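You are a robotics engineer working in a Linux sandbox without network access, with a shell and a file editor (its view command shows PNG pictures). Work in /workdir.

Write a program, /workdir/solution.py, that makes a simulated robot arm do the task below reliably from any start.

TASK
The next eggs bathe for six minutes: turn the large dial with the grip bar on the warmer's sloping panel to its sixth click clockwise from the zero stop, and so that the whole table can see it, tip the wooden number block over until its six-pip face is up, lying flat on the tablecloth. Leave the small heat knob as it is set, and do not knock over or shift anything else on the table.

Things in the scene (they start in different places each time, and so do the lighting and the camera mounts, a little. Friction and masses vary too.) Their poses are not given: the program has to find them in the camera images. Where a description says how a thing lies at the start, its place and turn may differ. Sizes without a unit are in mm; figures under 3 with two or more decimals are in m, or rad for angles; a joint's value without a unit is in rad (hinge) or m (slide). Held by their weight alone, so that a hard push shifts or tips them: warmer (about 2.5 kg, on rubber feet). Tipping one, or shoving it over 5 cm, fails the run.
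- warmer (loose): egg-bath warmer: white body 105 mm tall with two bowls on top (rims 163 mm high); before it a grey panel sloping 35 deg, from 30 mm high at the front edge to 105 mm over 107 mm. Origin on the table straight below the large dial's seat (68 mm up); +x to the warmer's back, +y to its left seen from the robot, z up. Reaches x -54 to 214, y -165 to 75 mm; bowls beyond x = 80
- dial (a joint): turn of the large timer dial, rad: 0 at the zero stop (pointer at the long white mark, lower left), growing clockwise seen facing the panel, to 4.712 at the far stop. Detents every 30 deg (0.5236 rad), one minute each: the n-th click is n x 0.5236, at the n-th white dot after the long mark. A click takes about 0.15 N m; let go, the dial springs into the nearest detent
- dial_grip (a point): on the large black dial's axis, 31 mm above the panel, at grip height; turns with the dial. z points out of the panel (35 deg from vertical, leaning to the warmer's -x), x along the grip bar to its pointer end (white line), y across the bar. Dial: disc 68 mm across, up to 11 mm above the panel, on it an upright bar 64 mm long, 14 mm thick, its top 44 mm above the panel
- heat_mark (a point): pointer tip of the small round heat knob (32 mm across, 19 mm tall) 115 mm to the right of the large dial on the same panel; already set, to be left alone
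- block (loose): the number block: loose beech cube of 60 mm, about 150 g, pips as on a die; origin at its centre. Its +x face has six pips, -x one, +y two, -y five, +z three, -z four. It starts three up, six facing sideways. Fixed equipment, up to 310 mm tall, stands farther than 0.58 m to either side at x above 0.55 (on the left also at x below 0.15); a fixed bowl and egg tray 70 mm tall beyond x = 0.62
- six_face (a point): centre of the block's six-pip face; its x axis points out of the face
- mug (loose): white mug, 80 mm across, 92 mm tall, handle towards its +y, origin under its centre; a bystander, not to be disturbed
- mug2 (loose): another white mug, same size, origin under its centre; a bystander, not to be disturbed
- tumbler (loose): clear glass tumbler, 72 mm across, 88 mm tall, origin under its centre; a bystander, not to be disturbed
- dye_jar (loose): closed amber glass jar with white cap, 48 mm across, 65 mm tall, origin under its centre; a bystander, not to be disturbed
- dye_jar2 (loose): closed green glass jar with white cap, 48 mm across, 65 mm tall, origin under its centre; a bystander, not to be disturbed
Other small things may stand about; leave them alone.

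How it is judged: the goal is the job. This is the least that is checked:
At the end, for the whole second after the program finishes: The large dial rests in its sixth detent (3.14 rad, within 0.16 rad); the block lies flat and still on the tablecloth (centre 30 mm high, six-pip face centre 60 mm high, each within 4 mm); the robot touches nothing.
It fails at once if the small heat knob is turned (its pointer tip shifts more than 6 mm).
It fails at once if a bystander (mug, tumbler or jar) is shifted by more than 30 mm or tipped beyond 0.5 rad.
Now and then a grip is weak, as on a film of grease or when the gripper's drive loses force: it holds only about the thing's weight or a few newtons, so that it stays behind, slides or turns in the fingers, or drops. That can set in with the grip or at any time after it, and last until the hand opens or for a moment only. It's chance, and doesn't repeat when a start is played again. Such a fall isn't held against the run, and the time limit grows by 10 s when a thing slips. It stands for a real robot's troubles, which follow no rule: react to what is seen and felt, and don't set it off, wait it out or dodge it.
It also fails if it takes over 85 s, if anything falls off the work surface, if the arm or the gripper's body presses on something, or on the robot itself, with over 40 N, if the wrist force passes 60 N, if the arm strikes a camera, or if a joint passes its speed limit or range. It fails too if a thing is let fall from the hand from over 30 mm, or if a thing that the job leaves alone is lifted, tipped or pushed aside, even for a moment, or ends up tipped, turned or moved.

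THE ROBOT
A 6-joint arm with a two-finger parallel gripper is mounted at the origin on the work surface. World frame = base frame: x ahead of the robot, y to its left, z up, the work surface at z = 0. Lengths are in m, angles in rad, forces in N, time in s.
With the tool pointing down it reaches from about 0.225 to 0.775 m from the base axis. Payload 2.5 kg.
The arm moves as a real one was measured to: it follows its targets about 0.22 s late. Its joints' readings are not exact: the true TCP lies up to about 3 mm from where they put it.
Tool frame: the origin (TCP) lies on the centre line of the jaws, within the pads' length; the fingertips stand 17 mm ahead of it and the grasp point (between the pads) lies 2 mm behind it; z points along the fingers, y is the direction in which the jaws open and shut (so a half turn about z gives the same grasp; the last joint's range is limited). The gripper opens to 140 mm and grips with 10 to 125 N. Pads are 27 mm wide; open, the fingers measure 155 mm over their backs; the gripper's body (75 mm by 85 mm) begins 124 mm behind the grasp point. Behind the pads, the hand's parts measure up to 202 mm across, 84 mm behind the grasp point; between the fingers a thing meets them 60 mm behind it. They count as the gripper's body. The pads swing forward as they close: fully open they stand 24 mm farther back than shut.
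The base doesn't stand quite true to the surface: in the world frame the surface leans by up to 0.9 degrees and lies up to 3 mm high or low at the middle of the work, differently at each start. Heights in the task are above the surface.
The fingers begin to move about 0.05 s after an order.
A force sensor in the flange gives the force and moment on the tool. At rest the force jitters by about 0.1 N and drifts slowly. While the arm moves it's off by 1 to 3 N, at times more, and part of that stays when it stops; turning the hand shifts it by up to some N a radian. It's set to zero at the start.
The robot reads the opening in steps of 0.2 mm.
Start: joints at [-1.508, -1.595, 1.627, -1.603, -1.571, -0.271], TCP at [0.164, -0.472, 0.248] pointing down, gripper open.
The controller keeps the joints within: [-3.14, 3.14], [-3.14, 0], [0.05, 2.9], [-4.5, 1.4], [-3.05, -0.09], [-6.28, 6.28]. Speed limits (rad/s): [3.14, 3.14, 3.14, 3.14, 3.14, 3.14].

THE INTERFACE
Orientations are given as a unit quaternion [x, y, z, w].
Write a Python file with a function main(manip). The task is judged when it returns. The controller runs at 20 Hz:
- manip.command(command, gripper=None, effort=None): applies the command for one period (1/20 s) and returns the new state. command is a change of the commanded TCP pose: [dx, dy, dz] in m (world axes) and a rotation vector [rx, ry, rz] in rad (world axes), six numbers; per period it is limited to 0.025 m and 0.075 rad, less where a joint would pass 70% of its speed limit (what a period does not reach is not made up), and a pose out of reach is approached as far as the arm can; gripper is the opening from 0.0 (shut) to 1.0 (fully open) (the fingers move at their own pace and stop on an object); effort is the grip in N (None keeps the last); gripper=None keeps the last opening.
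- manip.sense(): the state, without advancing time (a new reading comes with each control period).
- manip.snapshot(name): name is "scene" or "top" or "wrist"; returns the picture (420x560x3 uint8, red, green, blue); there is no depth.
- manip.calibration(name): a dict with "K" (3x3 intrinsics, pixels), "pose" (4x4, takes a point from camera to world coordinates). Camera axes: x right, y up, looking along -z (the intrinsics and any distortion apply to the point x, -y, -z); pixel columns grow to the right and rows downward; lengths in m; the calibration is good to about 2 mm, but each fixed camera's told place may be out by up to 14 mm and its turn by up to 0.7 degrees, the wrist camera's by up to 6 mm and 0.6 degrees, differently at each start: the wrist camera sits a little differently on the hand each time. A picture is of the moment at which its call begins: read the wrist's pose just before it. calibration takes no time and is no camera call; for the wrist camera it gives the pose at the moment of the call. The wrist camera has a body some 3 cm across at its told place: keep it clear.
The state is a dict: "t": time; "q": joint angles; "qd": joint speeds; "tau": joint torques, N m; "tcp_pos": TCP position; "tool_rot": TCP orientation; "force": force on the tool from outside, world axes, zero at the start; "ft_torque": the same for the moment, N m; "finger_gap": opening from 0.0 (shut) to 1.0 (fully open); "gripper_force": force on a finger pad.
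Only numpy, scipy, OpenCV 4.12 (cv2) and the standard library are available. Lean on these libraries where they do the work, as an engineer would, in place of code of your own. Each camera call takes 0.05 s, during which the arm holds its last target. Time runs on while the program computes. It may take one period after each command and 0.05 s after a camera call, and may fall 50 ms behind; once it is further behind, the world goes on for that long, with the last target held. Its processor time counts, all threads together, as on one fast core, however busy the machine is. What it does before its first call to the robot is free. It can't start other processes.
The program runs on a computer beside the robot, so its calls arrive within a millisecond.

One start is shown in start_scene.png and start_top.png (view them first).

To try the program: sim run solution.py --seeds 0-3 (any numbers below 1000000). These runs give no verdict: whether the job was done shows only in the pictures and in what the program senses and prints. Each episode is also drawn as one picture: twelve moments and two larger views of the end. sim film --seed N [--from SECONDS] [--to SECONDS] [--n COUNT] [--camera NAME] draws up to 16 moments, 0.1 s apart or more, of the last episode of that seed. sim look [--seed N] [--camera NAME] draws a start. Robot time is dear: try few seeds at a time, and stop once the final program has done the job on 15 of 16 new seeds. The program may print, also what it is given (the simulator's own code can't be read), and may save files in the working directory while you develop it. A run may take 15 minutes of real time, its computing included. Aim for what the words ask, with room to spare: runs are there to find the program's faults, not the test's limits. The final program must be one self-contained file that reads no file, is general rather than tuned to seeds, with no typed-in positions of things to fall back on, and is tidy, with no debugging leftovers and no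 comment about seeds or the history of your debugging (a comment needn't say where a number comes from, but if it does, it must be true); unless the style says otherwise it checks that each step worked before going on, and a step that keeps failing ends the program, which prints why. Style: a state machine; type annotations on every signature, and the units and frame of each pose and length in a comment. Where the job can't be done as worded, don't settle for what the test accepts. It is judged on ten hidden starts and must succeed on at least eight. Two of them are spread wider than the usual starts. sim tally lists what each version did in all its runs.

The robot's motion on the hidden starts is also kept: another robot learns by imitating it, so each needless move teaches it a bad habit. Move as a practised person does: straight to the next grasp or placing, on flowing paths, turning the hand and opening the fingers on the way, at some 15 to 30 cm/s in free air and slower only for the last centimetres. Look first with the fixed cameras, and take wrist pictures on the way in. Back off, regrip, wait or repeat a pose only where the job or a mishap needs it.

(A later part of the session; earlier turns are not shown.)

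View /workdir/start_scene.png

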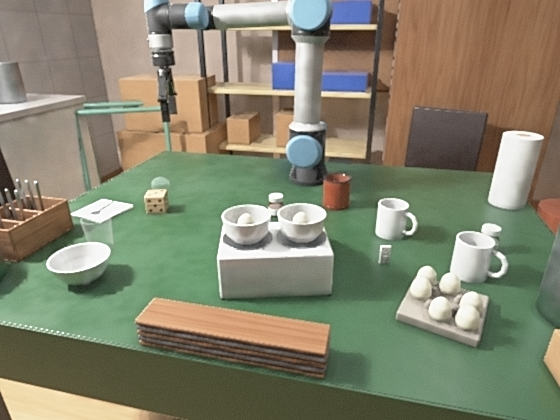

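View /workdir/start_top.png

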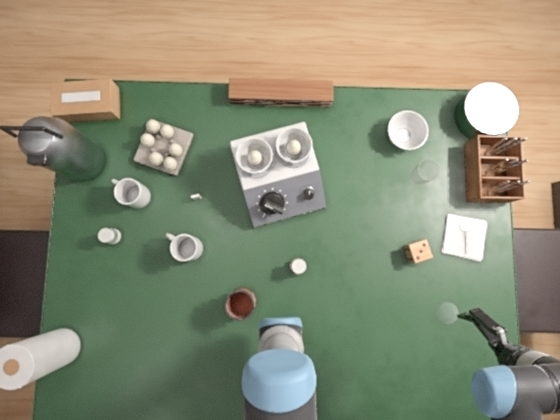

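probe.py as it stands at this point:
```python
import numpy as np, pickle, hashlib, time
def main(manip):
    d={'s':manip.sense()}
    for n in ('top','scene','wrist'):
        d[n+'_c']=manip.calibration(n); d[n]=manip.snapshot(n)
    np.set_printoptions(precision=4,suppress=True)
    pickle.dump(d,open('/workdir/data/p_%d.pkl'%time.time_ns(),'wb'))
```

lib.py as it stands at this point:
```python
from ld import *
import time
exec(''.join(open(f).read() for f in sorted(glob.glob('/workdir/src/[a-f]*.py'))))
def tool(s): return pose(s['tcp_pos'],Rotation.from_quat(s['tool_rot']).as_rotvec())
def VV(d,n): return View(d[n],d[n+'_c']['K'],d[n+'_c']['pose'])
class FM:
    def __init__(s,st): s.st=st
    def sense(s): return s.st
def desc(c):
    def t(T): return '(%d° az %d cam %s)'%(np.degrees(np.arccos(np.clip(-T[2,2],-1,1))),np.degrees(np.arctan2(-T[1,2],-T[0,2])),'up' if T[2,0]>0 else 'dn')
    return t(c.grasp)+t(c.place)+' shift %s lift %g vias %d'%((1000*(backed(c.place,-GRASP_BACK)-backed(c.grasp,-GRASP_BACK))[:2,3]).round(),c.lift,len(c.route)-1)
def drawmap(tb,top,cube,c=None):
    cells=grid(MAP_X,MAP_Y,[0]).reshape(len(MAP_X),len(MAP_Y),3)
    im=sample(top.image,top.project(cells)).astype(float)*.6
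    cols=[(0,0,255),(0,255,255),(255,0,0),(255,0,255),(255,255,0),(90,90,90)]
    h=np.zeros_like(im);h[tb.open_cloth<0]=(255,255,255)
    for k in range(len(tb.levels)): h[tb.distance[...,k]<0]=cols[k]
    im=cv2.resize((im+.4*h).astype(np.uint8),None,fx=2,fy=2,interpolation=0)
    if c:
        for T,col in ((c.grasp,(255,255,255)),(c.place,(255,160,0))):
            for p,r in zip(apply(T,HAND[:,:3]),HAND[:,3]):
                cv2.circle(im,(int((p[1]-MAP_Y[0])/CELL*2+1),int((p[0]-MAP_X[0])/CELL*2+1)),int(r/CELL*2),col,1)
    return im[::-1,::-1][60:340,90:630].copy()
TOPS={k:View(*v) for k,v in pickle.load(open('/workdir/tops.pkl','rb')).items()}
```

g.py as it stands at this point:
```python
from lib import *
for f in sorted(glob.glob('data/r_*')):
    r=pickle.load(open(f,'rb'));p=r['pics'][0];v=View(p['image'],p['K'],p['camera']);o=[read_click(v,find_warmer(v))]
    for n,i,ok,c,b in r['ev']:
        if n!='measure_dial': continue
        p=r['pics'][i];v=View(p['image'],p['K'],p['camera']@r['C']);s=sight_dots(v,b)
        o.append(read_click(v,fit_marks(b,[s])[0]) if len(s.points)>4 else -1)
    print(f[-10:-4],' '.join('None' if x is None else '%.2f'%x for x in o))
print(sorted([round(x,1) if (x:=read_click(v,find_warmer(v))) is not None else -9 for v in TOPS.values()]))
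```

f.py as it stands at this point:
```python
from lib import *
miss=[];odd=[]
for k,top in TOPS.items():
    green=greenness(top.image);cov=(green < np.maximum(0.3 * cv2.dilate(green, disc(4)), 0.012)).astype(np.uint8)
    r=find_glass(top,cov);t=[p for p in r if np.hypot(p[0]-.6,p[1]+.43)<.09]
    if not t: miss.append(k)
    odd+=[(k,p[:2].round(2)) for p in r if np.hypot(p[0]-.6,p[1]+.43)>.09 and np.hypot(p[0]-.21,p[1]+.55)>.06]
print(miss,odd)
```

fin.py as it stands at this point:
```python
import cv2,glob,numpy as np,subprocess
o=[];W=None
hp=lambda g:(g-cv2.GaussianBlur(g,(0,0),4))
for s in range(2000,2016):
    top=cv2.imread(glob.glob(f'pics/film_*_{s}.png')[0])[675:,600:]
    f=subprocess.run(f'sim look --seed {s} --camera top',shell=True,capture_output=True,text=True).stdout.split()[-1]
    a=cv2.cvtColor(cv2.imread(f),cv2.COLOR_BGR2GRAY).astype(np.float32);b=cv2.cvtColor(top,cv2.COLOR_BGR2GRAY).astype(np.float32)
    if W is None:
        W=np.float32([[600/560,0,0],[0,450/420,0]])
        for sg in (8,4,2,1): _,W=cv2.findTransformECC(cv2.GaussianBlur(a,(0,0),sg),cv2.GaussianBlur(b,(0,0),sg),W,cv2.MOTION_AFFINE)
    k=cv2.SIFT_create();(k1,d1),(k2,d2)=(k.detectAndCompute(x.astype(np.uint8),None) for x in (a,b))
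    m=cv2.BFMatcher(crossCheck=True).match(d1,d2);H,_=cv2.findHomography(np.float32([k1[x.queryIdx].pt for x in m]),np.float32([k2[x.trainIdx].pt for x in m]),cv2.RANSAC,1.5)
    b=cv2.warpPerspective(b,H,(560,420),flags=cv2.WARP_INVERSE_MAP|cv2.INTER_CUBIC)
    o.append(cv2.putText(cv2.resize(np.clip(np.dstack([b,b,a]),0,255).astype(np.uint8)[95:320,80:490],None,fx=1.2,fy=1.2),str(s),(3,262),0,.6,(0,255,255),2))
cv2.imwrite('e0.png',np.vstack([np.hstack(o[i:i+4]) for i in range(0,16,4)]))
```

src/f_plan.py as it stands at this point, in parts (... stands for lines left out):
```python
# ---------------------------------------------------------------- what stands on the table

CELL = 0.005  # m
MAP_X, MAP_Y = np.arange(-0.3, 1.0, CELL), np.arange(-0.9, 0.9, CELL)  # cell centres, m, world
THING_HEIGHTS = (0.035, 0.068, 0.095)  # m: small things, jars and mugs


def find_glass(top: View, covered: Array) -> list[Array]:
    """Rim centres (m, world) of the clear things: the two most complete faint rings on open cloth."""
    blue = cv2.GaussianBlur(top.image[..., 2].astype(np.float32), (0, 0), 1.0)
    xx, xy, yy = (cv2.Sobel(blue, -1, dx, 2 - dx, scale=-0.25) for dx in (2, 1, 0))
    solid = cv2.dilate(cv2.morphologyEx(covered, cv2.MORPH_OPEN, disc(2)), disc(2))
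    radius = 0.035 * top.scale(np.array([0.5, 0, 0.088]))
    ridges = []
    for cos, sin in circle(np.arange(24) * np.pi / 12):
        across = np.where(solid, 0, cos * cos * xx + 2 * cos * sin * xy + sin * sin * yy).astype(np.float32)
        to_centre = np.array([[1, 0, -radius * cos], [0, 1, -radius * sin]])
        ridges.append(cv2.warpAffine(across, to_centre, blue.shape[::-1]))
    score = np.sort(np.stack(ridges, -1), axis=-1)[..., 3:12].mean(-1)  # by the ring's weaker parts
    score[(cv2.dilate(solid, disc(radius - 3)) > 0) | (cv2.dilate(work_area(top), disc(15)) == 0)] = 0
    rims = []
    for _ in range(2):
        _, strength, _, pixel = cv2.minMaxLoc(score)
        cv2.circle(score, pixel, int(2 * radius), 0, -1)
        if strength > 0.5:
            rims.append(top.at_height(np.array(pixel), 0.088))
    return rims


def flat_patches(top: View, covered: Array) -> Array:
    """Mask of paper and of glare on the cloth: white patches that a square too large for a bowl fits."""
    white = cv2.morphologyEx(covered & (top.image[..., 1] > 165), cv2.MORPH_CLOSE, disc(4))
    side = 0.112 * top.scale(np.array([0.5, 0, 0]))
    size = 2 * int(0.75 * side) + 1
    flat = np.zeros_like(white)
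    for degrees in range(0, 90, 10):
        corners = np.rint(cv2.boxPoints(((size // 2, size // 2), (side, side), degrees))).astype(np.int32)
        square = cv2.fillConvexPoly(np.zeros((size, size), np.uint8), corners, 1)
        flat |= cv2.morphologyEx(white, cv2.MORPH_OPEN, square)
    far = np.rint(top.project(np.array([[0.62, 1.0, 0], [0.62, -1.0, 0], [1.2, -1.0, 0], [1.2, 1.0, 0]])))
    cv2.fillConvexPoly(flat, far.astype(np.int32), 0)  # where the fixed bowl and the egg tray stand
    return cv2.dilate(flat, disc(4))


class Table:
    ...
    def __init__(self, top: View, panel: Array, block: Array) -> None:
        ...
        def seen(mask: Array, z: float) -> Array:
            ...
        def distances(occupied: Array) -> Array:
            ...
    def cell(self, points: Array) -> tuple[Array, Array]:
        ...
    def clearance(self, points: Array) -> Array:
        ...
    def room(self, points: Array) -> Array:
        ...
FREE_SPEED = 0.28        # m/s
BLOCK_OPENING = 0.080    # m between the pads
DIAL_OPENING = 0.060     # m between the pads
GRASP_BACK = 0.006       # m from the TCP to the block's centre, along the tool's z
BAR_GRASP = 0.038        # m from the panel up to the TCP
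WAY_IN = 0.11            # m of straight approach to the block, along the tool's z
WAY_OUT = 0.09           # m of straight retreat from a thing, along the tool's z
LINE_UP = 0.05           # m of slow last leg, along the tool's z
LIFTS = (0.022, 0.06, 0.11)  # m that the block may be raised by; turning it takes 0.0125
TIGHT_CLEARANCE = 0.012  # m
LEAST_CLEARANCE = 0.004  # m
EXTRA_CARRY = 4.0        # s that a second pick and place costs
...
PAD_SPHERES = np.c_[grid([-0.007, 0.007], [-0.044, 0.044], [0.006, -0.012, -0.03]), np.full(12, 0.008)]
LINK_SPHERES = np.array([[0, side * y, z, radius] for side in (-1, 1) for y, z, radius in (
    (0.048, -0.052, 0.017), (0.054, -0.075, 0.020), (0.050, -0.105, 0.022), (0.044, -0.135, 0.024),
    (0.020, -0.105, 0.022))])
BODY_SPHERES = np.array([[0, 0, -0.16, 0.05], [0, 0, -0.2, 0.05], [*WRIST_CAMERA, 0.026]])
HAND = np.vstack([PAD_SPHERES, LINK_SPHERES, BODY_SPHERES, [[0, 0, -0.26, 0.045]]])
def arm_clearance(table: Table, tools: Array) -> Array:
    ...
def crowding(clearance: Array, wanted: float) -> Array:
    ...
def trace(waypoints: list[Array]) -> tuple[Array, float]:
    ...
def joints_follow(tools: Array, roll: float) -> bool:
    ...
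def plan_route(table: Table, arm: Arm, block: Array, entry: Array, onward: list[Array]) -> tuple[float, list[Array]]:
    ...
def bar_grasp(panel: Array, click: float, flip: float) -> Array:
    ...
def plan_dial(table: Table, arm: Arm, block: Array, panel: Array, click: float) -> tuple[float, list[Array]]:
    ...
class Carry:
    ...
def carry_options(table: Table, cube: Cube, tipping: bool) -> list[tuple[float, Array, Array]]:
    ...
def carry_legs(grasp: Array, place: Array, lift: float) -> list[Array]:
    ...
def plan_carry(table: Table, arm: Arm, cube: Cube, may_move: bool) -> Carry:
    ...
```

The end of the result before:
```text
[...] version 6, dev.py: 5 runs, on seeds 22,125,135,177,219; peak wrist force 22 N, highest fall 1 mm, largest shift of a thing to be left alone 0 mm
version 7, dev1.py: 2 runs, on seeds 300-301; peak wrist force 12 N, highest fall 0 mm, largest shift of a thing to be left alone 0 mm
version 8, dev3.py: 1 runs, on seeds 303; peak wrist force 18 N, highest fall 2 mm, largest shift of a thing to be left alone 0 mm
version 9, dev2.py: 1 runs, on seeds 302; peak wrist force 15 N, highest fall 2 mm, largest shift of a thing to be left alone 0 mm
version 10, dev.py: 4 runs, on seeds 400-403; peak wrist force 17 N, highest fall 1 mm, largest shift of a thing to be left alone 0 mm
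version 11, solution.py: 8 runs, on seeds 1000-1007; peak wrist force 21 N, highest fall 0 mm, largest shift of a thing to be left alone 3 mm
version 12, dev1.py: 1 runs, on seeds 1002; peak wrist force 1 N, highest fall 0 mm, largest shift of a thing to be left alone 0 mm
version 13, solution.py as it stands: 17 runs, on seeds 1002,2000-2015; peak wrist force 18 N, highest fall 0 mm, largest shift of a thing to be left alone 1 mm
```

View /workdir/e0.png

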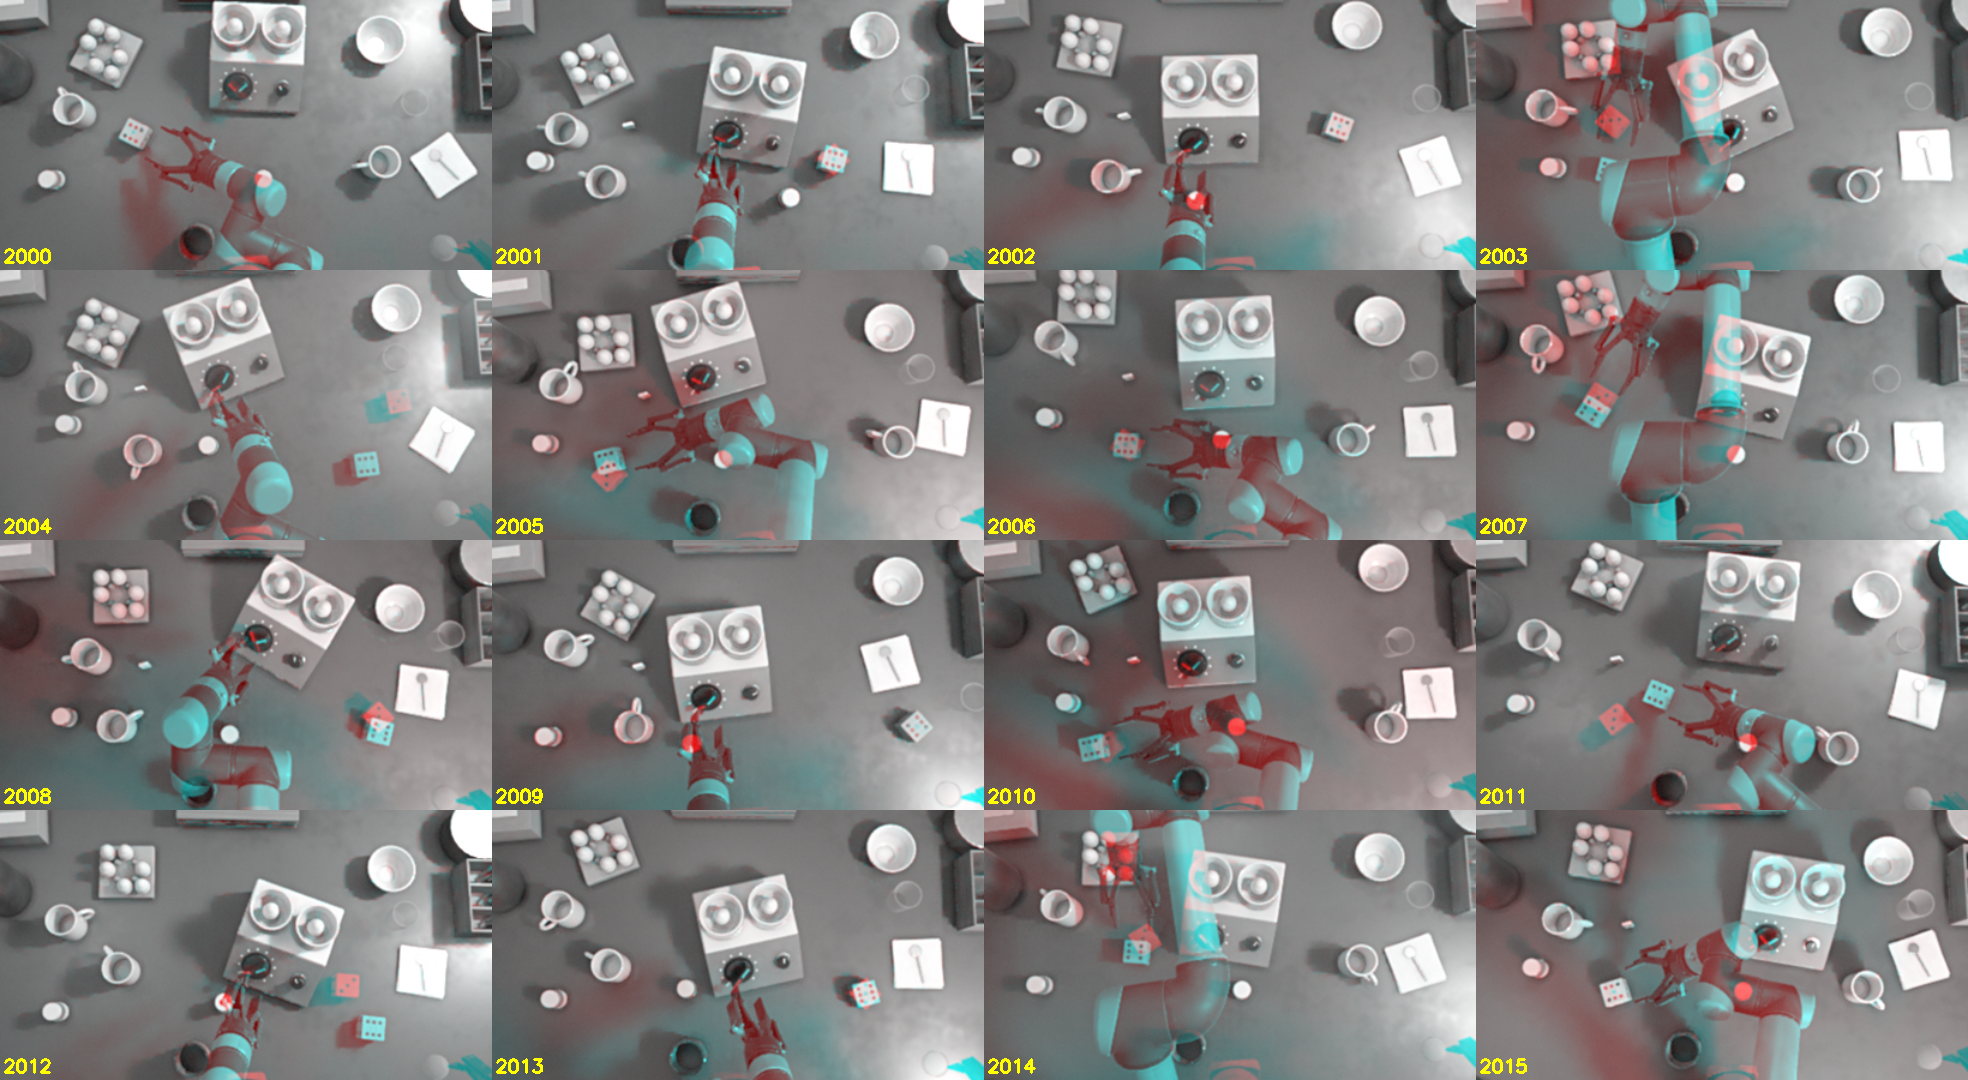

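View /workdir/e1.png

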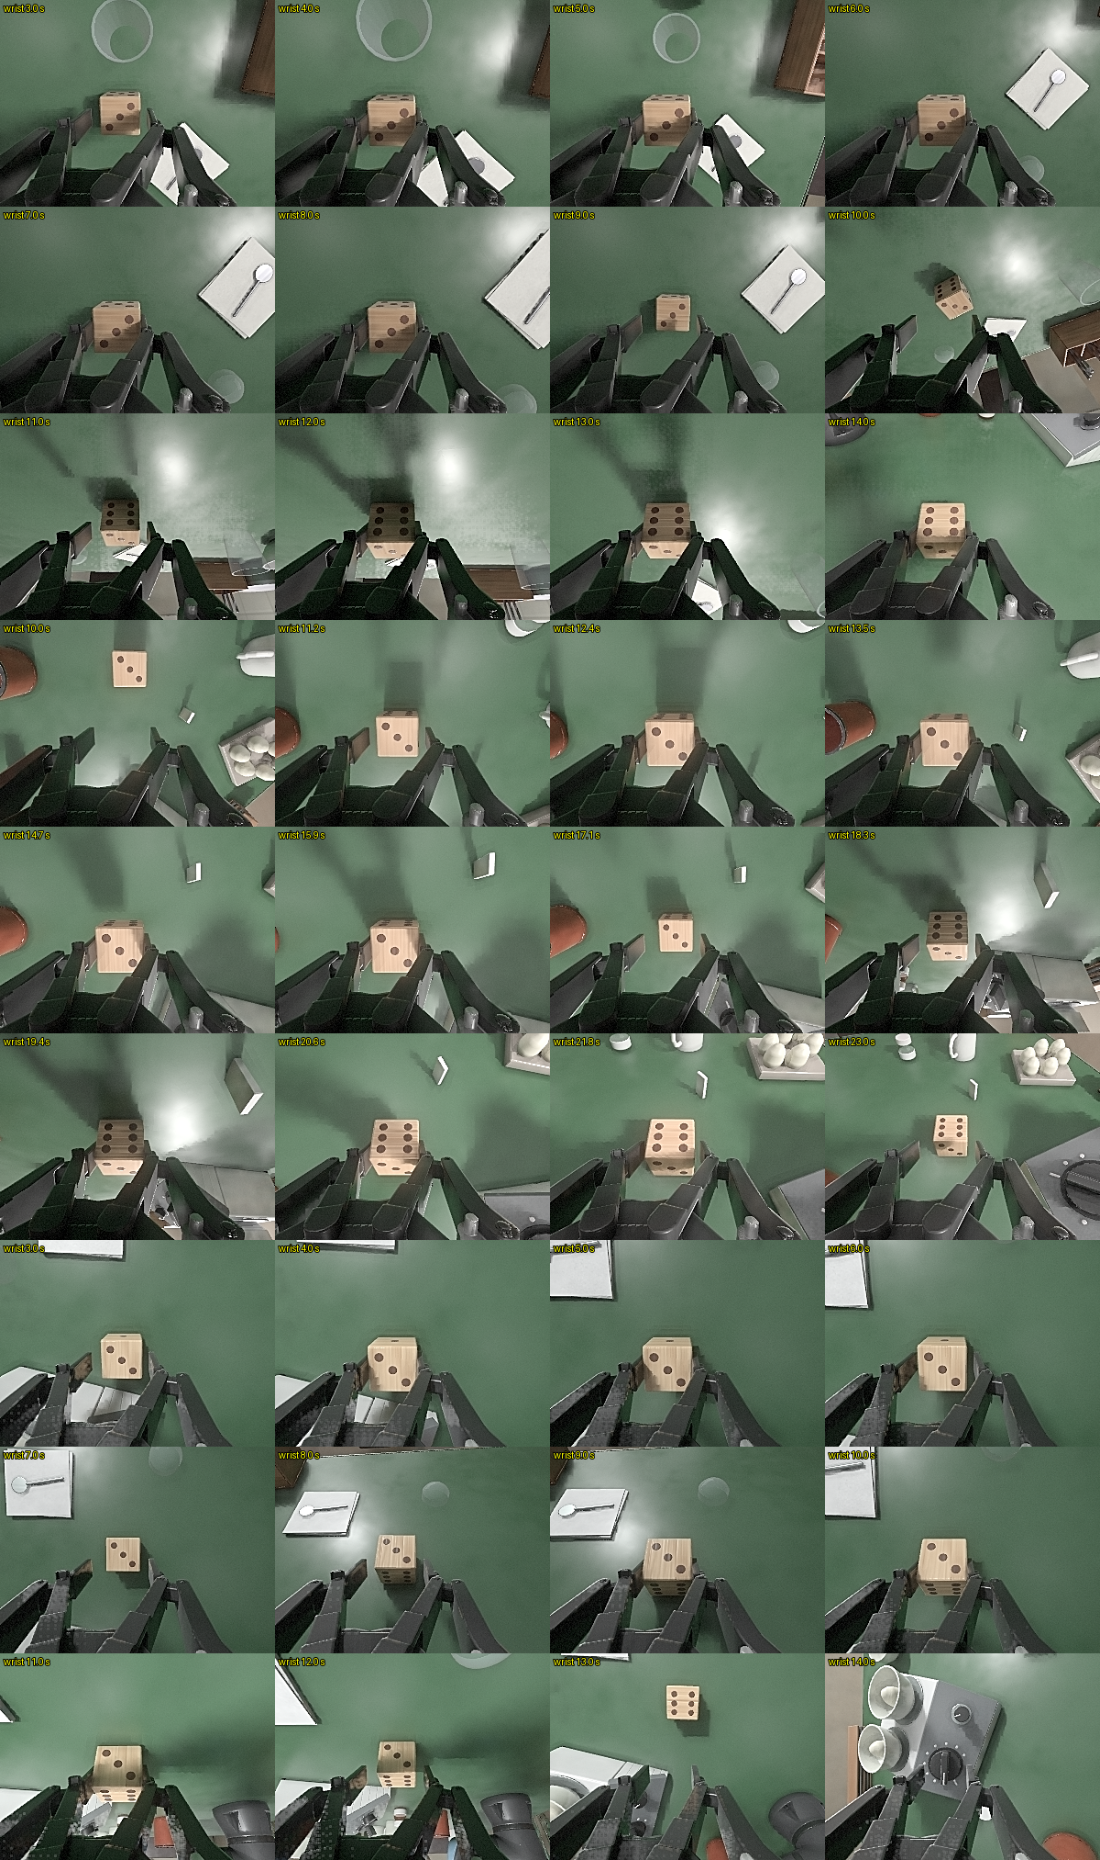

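```bash
cd /workdir; sed -i 's/range(2000,2016)/range(1000,1008)/; s/range(0,16,4)/range(0,8,2)/; s/o\[i:i+4\]/o[i:i+2]/; s/fx=1.2,fy=1.2/fx=2.2,fy=2.2/' fin.py; sed -i "s/glob.glob(f'pics\/film_\*_{s}.png')\[0\]/f'pics\/film_51_{s}.png'/" fin.py; python3 fin.py
sed -i 's/data\/p_/data\/x_/' probe.py; for s in 2004 2011 1000 1005; do sim run probe.py --seeds $s-$s >/dev/null; done; cat > g.py <<'E'
from lib import *
o=[]
for f in sorted(glob.glob('data/x_*')):
    d=pickle.load(open(f,'rb'));top=VV(d,'top');cube=find_block(top,VV(d,'scene'));P=find_warmer(top);tb=Table(top,P,cube.frame)
    c=plan_carry(tb,Arm(FM(d['s'])),cube,True);print(desc(c),arm_clearance(tb,np.array([c.grasp,c.place])))
    o+=[cv2.resize(drawmap(tb,top,cube),None,fx=1.7,fy=1.7),cv2.resize(drawmap(tb,top,cube,c),None,fx=1.7,fy=1.7)]
mont(o,2)
E
python3 g.py
```

View /workdir/e0.png

View /workdir/m.png

```text
(0° az 5 cam dn)(0° az 5 cam dn) shift [-165.   95.] lift 0.11 vias 0 [0.0075 0.066 ]
(0° az -50 cam dn)(0° az -80 cam dn) shift [  65. -113.] lift 0.11 vias 0 [0.0245 0.066 ]
(0° az -118 cam dn)(0° az -118 cam dn) shift [-40. -69.] lift 0.022 vias 0 [0.0394 0.066 ]
(35° az 74 cam dn)(54° az -106 cam up) shift [ 0. 40.] lift 0.022 vias 0 [0.0298 0.0305]
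```

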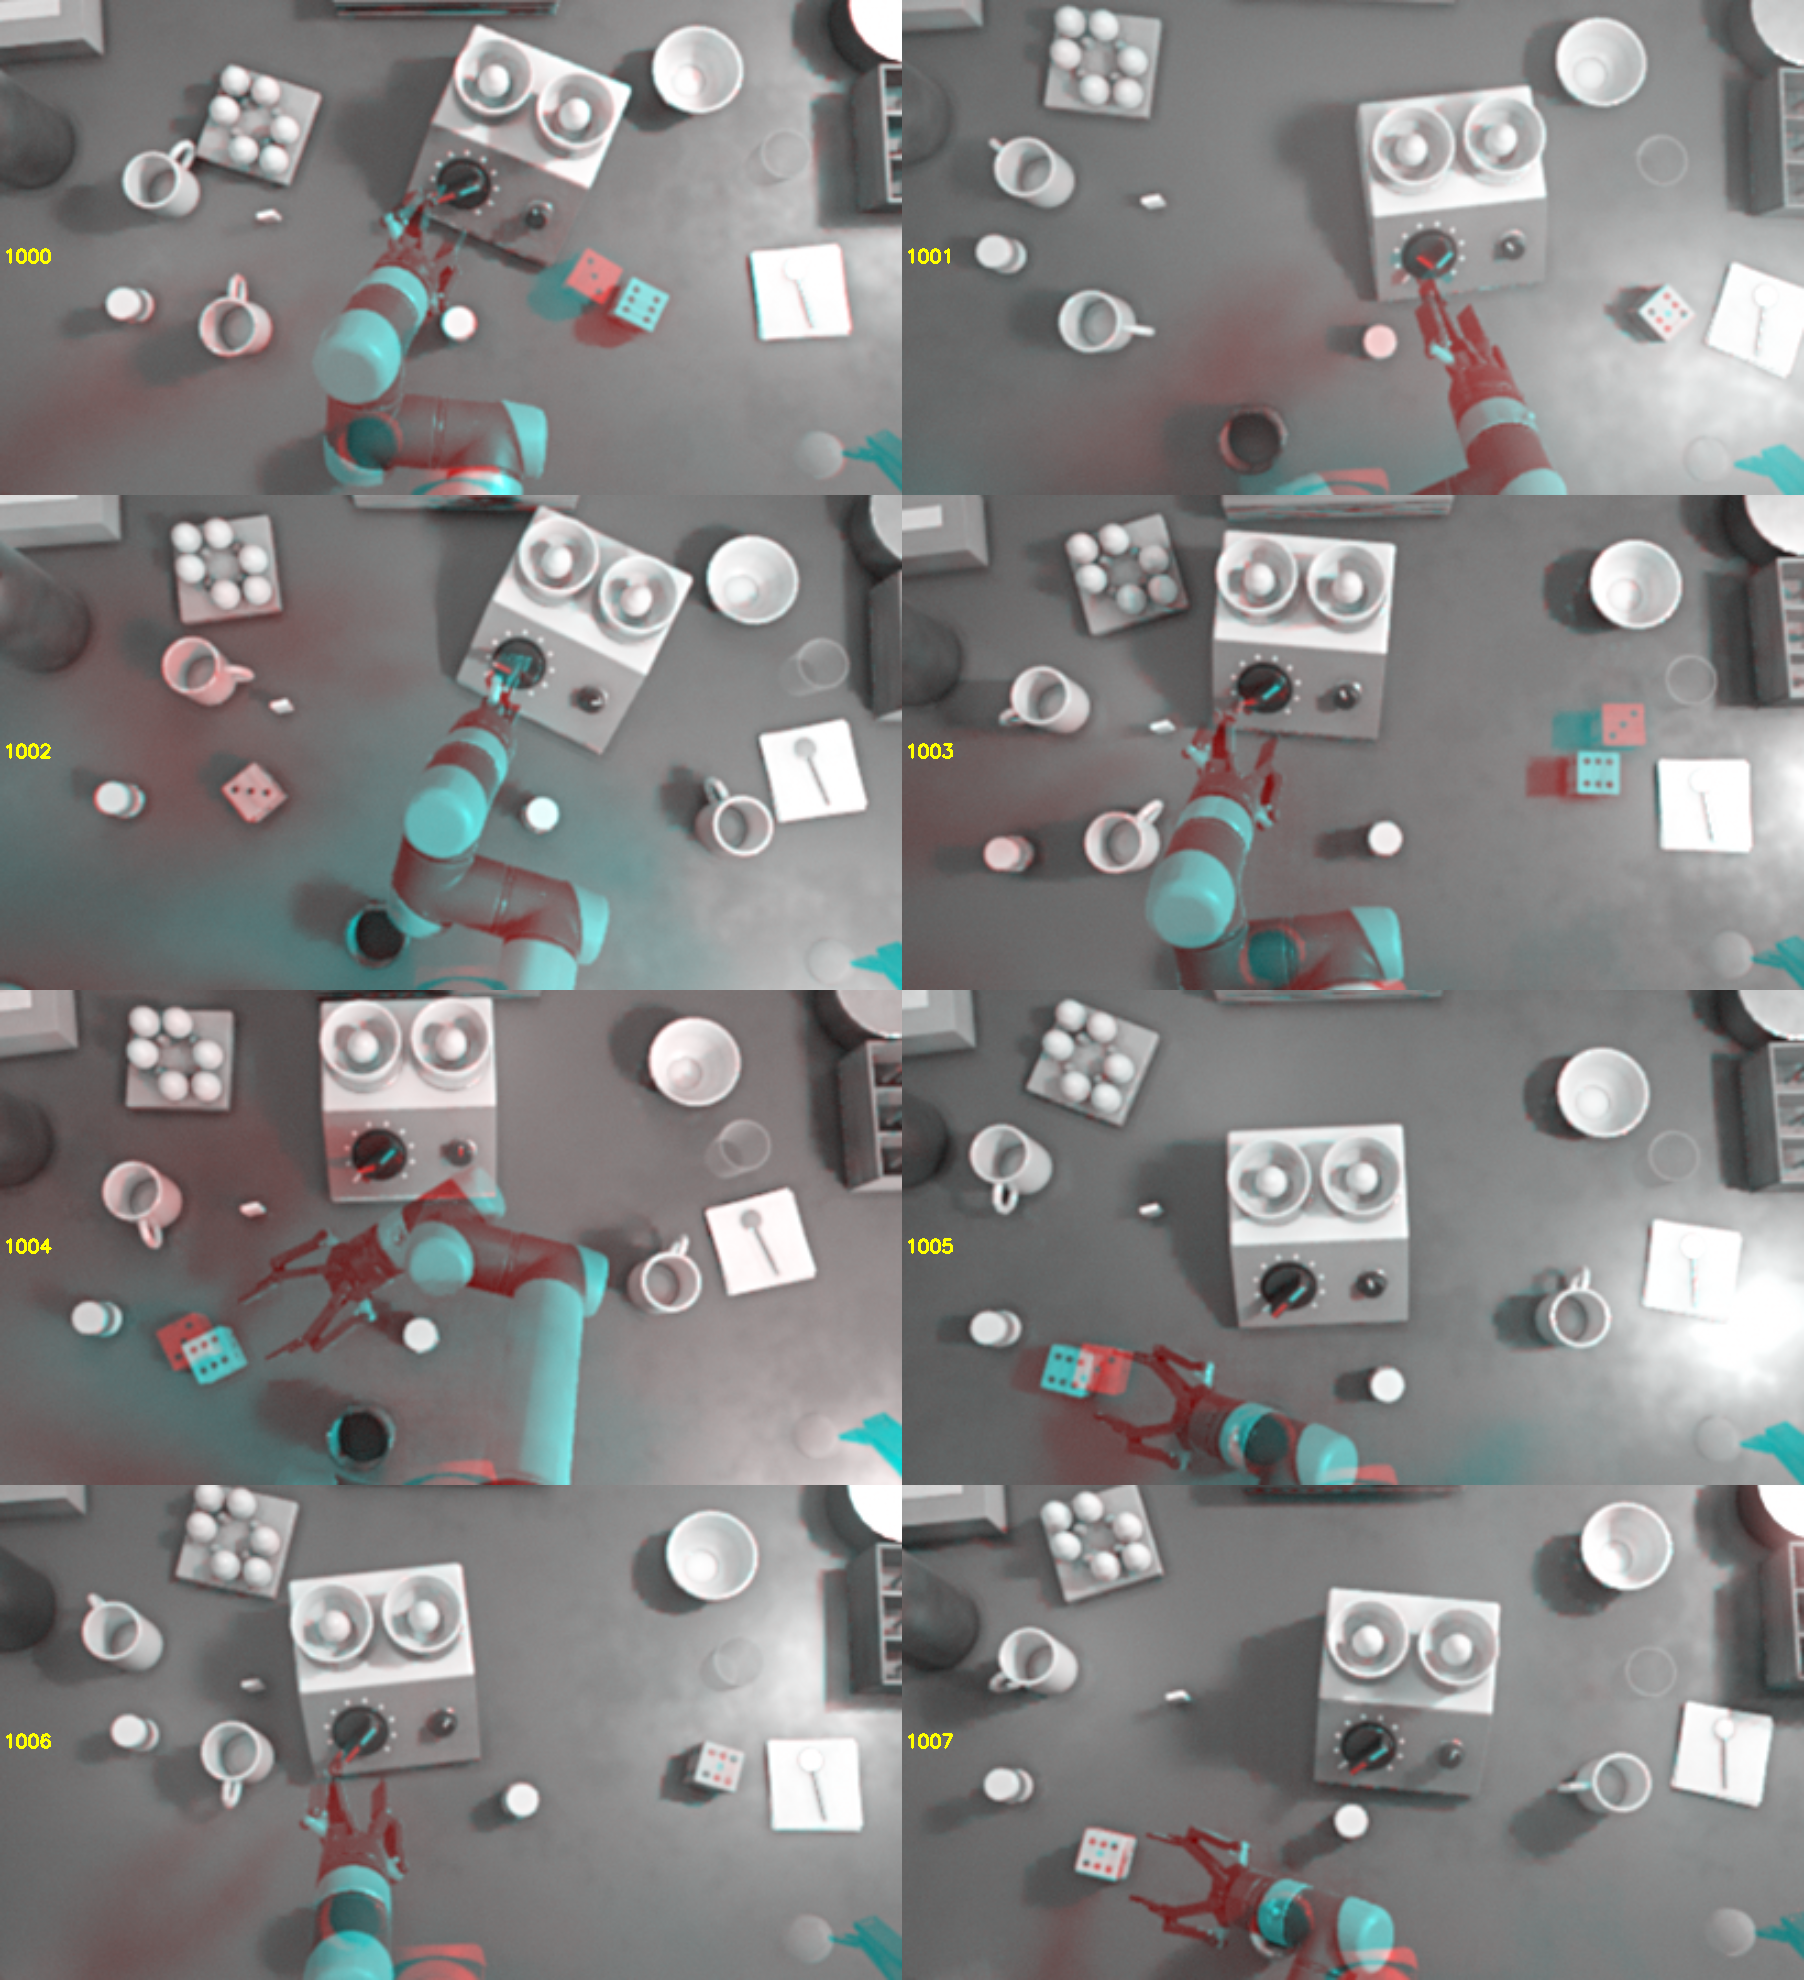

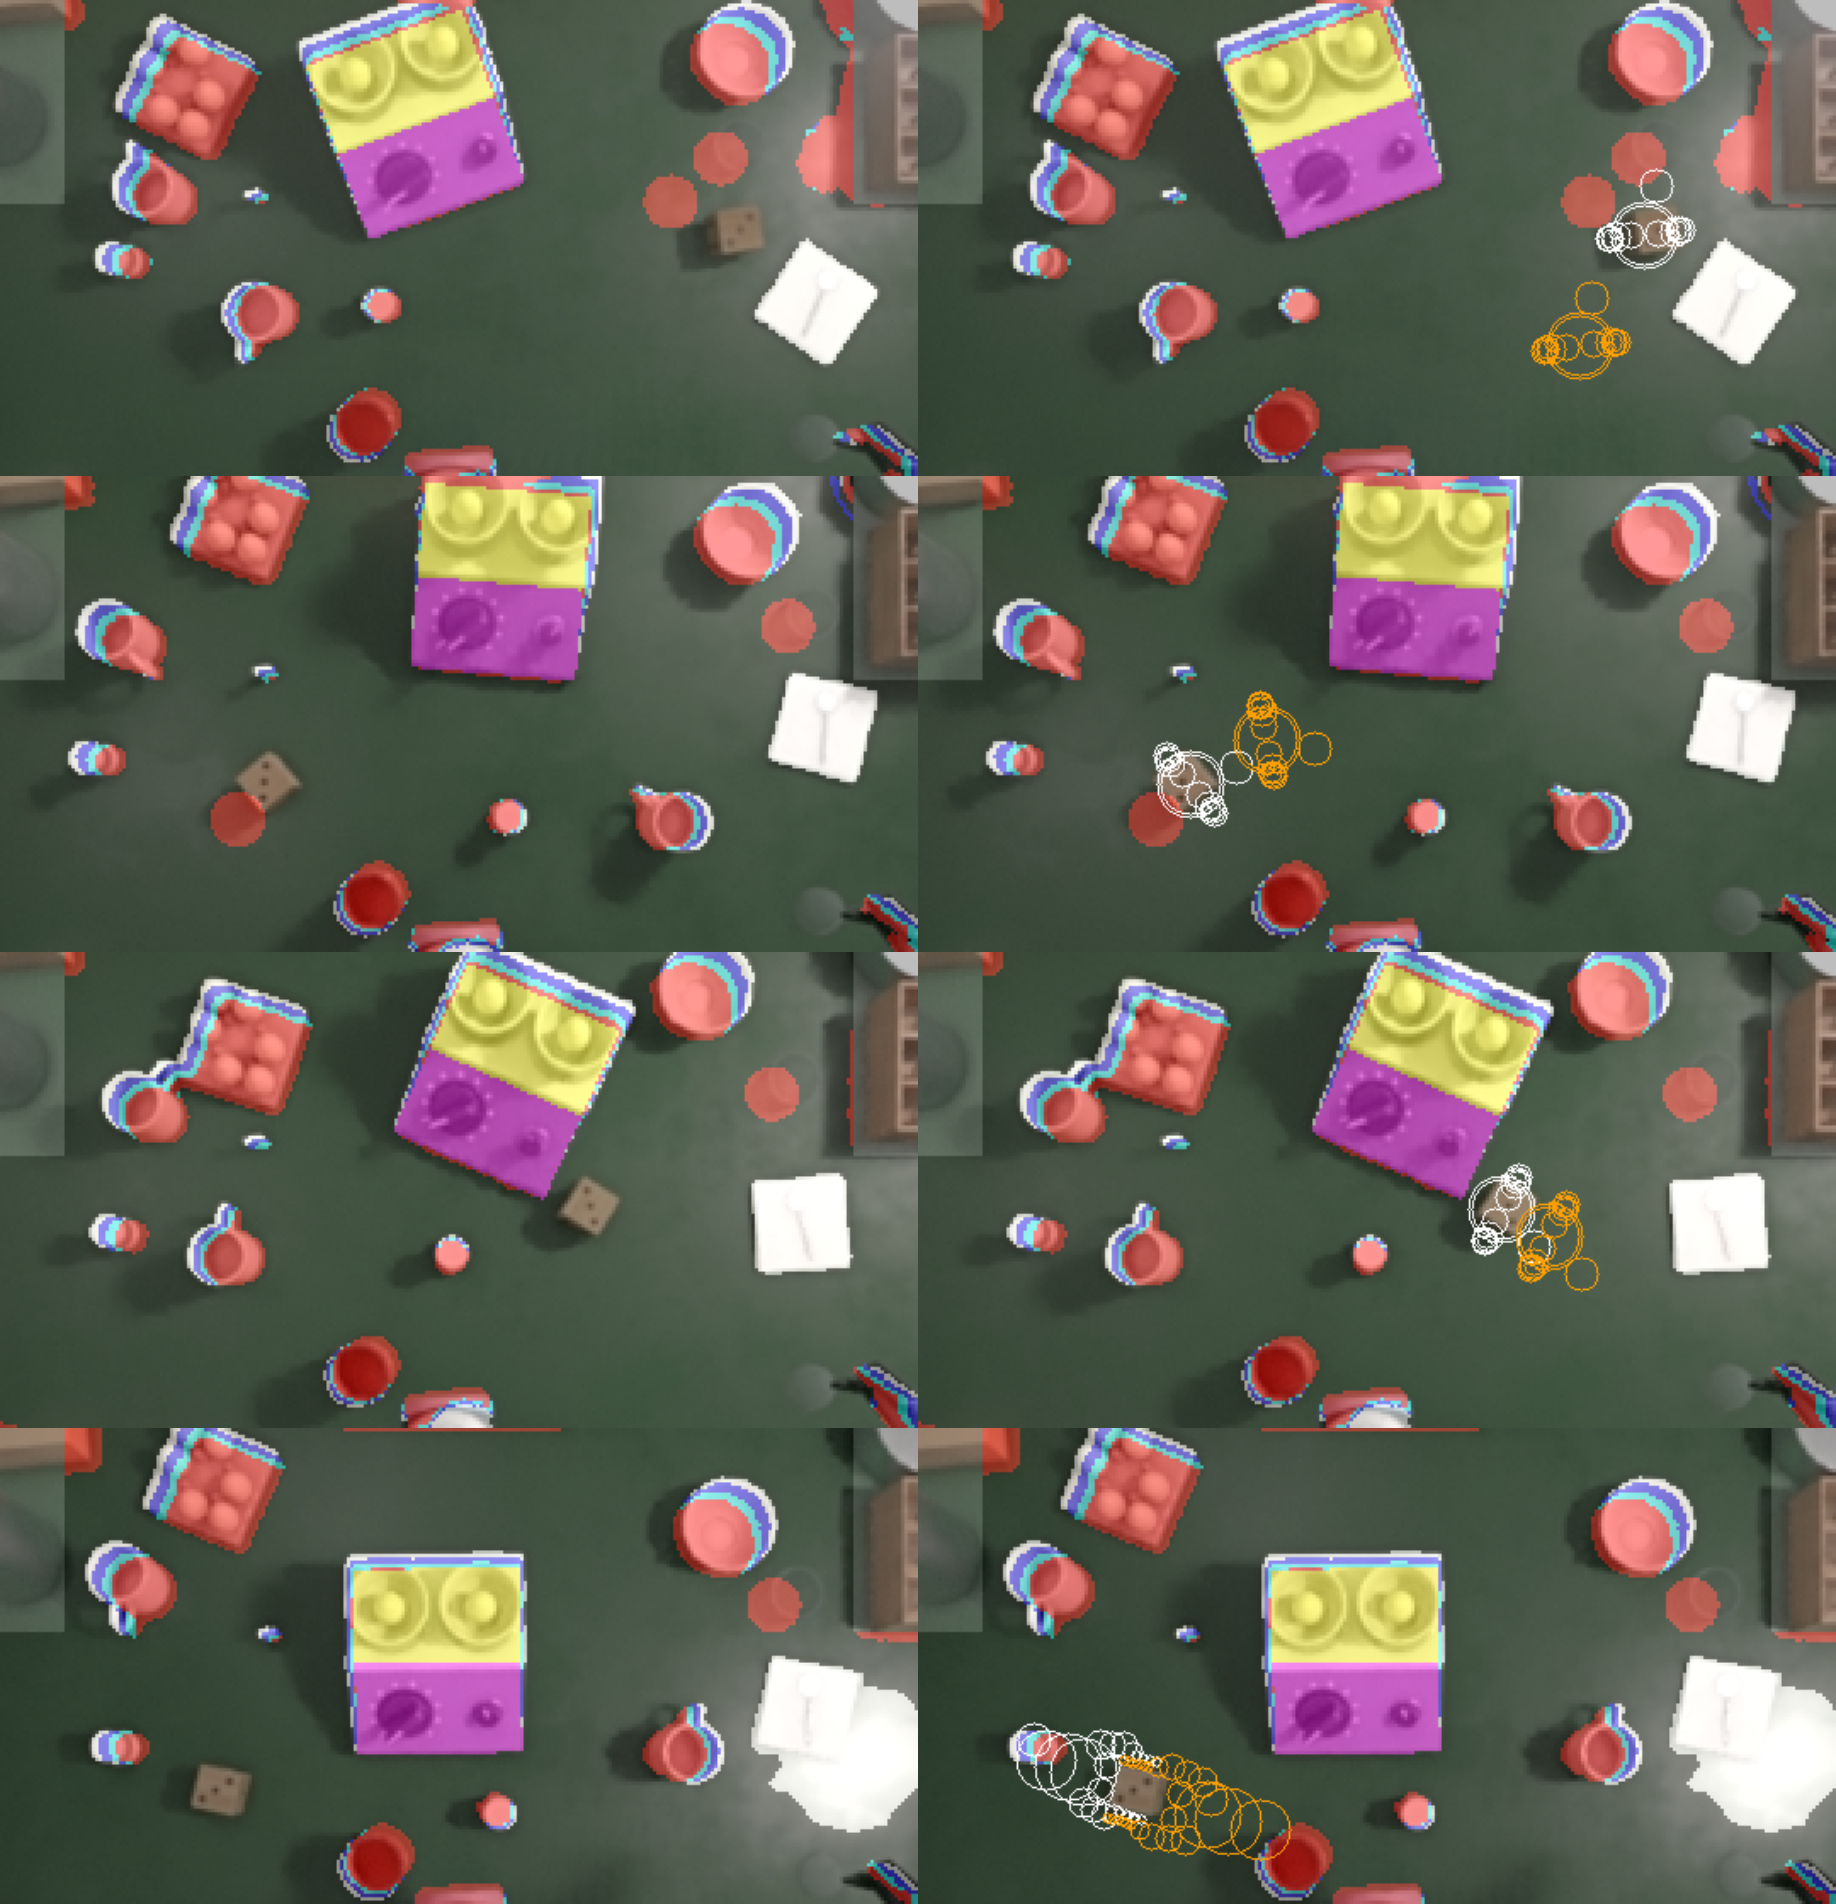

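```bash
cd /workdir; cat > sh.py <<'E'
import cv2,numpy as np,subprocess
ends={1000:22.4,1001:15.4,1003:16.3,1004:17.5,1005:16.9,1006:16.6,1007:17.1};o=[]
for s,t in ends.items():
    f=subprocess.run(f'sim film --seed {s} --from 0 --to {t} --n 2 --camera top',shell=True,capture_output=True,text=True).stdout.split()[-1]
    im=cv2.imread(f);print(im.shape);cv2.imwrite(f'looks/pair{s}.png',im)
E
python3 sh.py; cat > f.py <<'E'
from lib import *
src=open('src/f_plan.py').read();src=src[src.index('def find_glass'):src.index('def flat_patches')]
src=src.replace("rims.append(top.at_height(np.array(pixel), 0.088))","rims.append((top.at_height(np.array(pixel), 0.088),strength,np.median(sample(blue,pixel+.5*radius*circle(np.arange(12)*CLICK)))/np.median(sample(blue,pixel+1.45*radius*circle(np.arange(12)*CLICK)))))");exec(src)
for i,f in enumerate(sorted(glob.glob('data/x_*'))): TOPS[900+i]=VV(pickle.load(open(f,'rb')),'top')
T=[];O=[];nd=0
for k,top in TOPS.items():
    green=greenness(top.image);cov=(green < np.maximum(0.3 * cv2.dilate(green, disc(4)), 0.012)).astype(np.uint8)
    for j,(p,s,r) in enumerate(find_glass(top,cov)):
        if np.hypot(p[0]-.6,p[1]+.43)<.09: T.append((k,j,s,r))
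        elif np.hypot(p[0]-.21,p[1]+.55)<.06: nd+=1
        else: O.append((k,j,s,r,*p[:2]))
np.set_printoptions(precision=2);T=np.array(T);print(nd,len(T),T[np.argsort(T[:,2])[:12]],T[T[:,1]>0],T[:,3].min());print(np.array(O))
E
python3 f.py
```

```text
(450, 1200, 3)
(450, 1200, 3)
(450, 1200, 3)
(450, 1200, 3)
(450, 1200, 3)
(450, 1200, 3)
(450, 1200, 3)
9 148 [[128.     0.     0.5    0.99]
 [120.     0.     0.52   1.05]
 [172.     1.     0.58   0.93]
 [206.     0.     0.58   0.95]
 [201.     0.     0.61   0.95]
 [105.     0.     0.62   1.03]
 [159.     0.     0.62   1.03]
 [163.     1.     0.62   1.06]
 [119.     0.     0.62   1.  ]
 [157.     0.     0.62   1.06]
 [138.     0.     0.63   1.08]
 [130.     1.     0.66   0.63]] [[130.     1.     0.66   0.63]
 [163.     1.     0.62   1.06]
 [172.     1.     0.58   0.93]] 0.6277397871017456
[[108.     1.     0.56   0.97   0.32  -0.65]
 [110.     1.     0.62   0.99   0.32  -0.64]
 [118.     1.     0.53   1.     0.32  -0.6 ]
 [124.     1.     0.59   1.11   0.13  -0.55]
 [132.     1.     0.61   1.01   0.37  -0.63]
 [133.     1.     0.52   1.14   0.48  -0.63]
 [146.     1.     0.51   0.67   0.39  -0.29]
 [149.     1.     0.59   1.02   0.14  -0.36]
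 [154.     1.     0.52   0.75   0.35   0.01]
 [160.     1.     0.53   0.81   0.49  -0.58]
 [181.     1.     0.54   1.02   0.37  -0.59]
 [200.     1.     0.68   1.01   0.14  -0.37]
 [215.     1.     0.57   0.98   0.32  -0.61]
 [ 14.     1.     0.53   1.     0.13  -0.36]
 [ 22.     1.     0.54   0.78   0.31   0.15]
 [900.     1.     0.55   1.04   0.55  -0.31]
 [901.     1.     0.57   0.78   0.34   0.32]]
```

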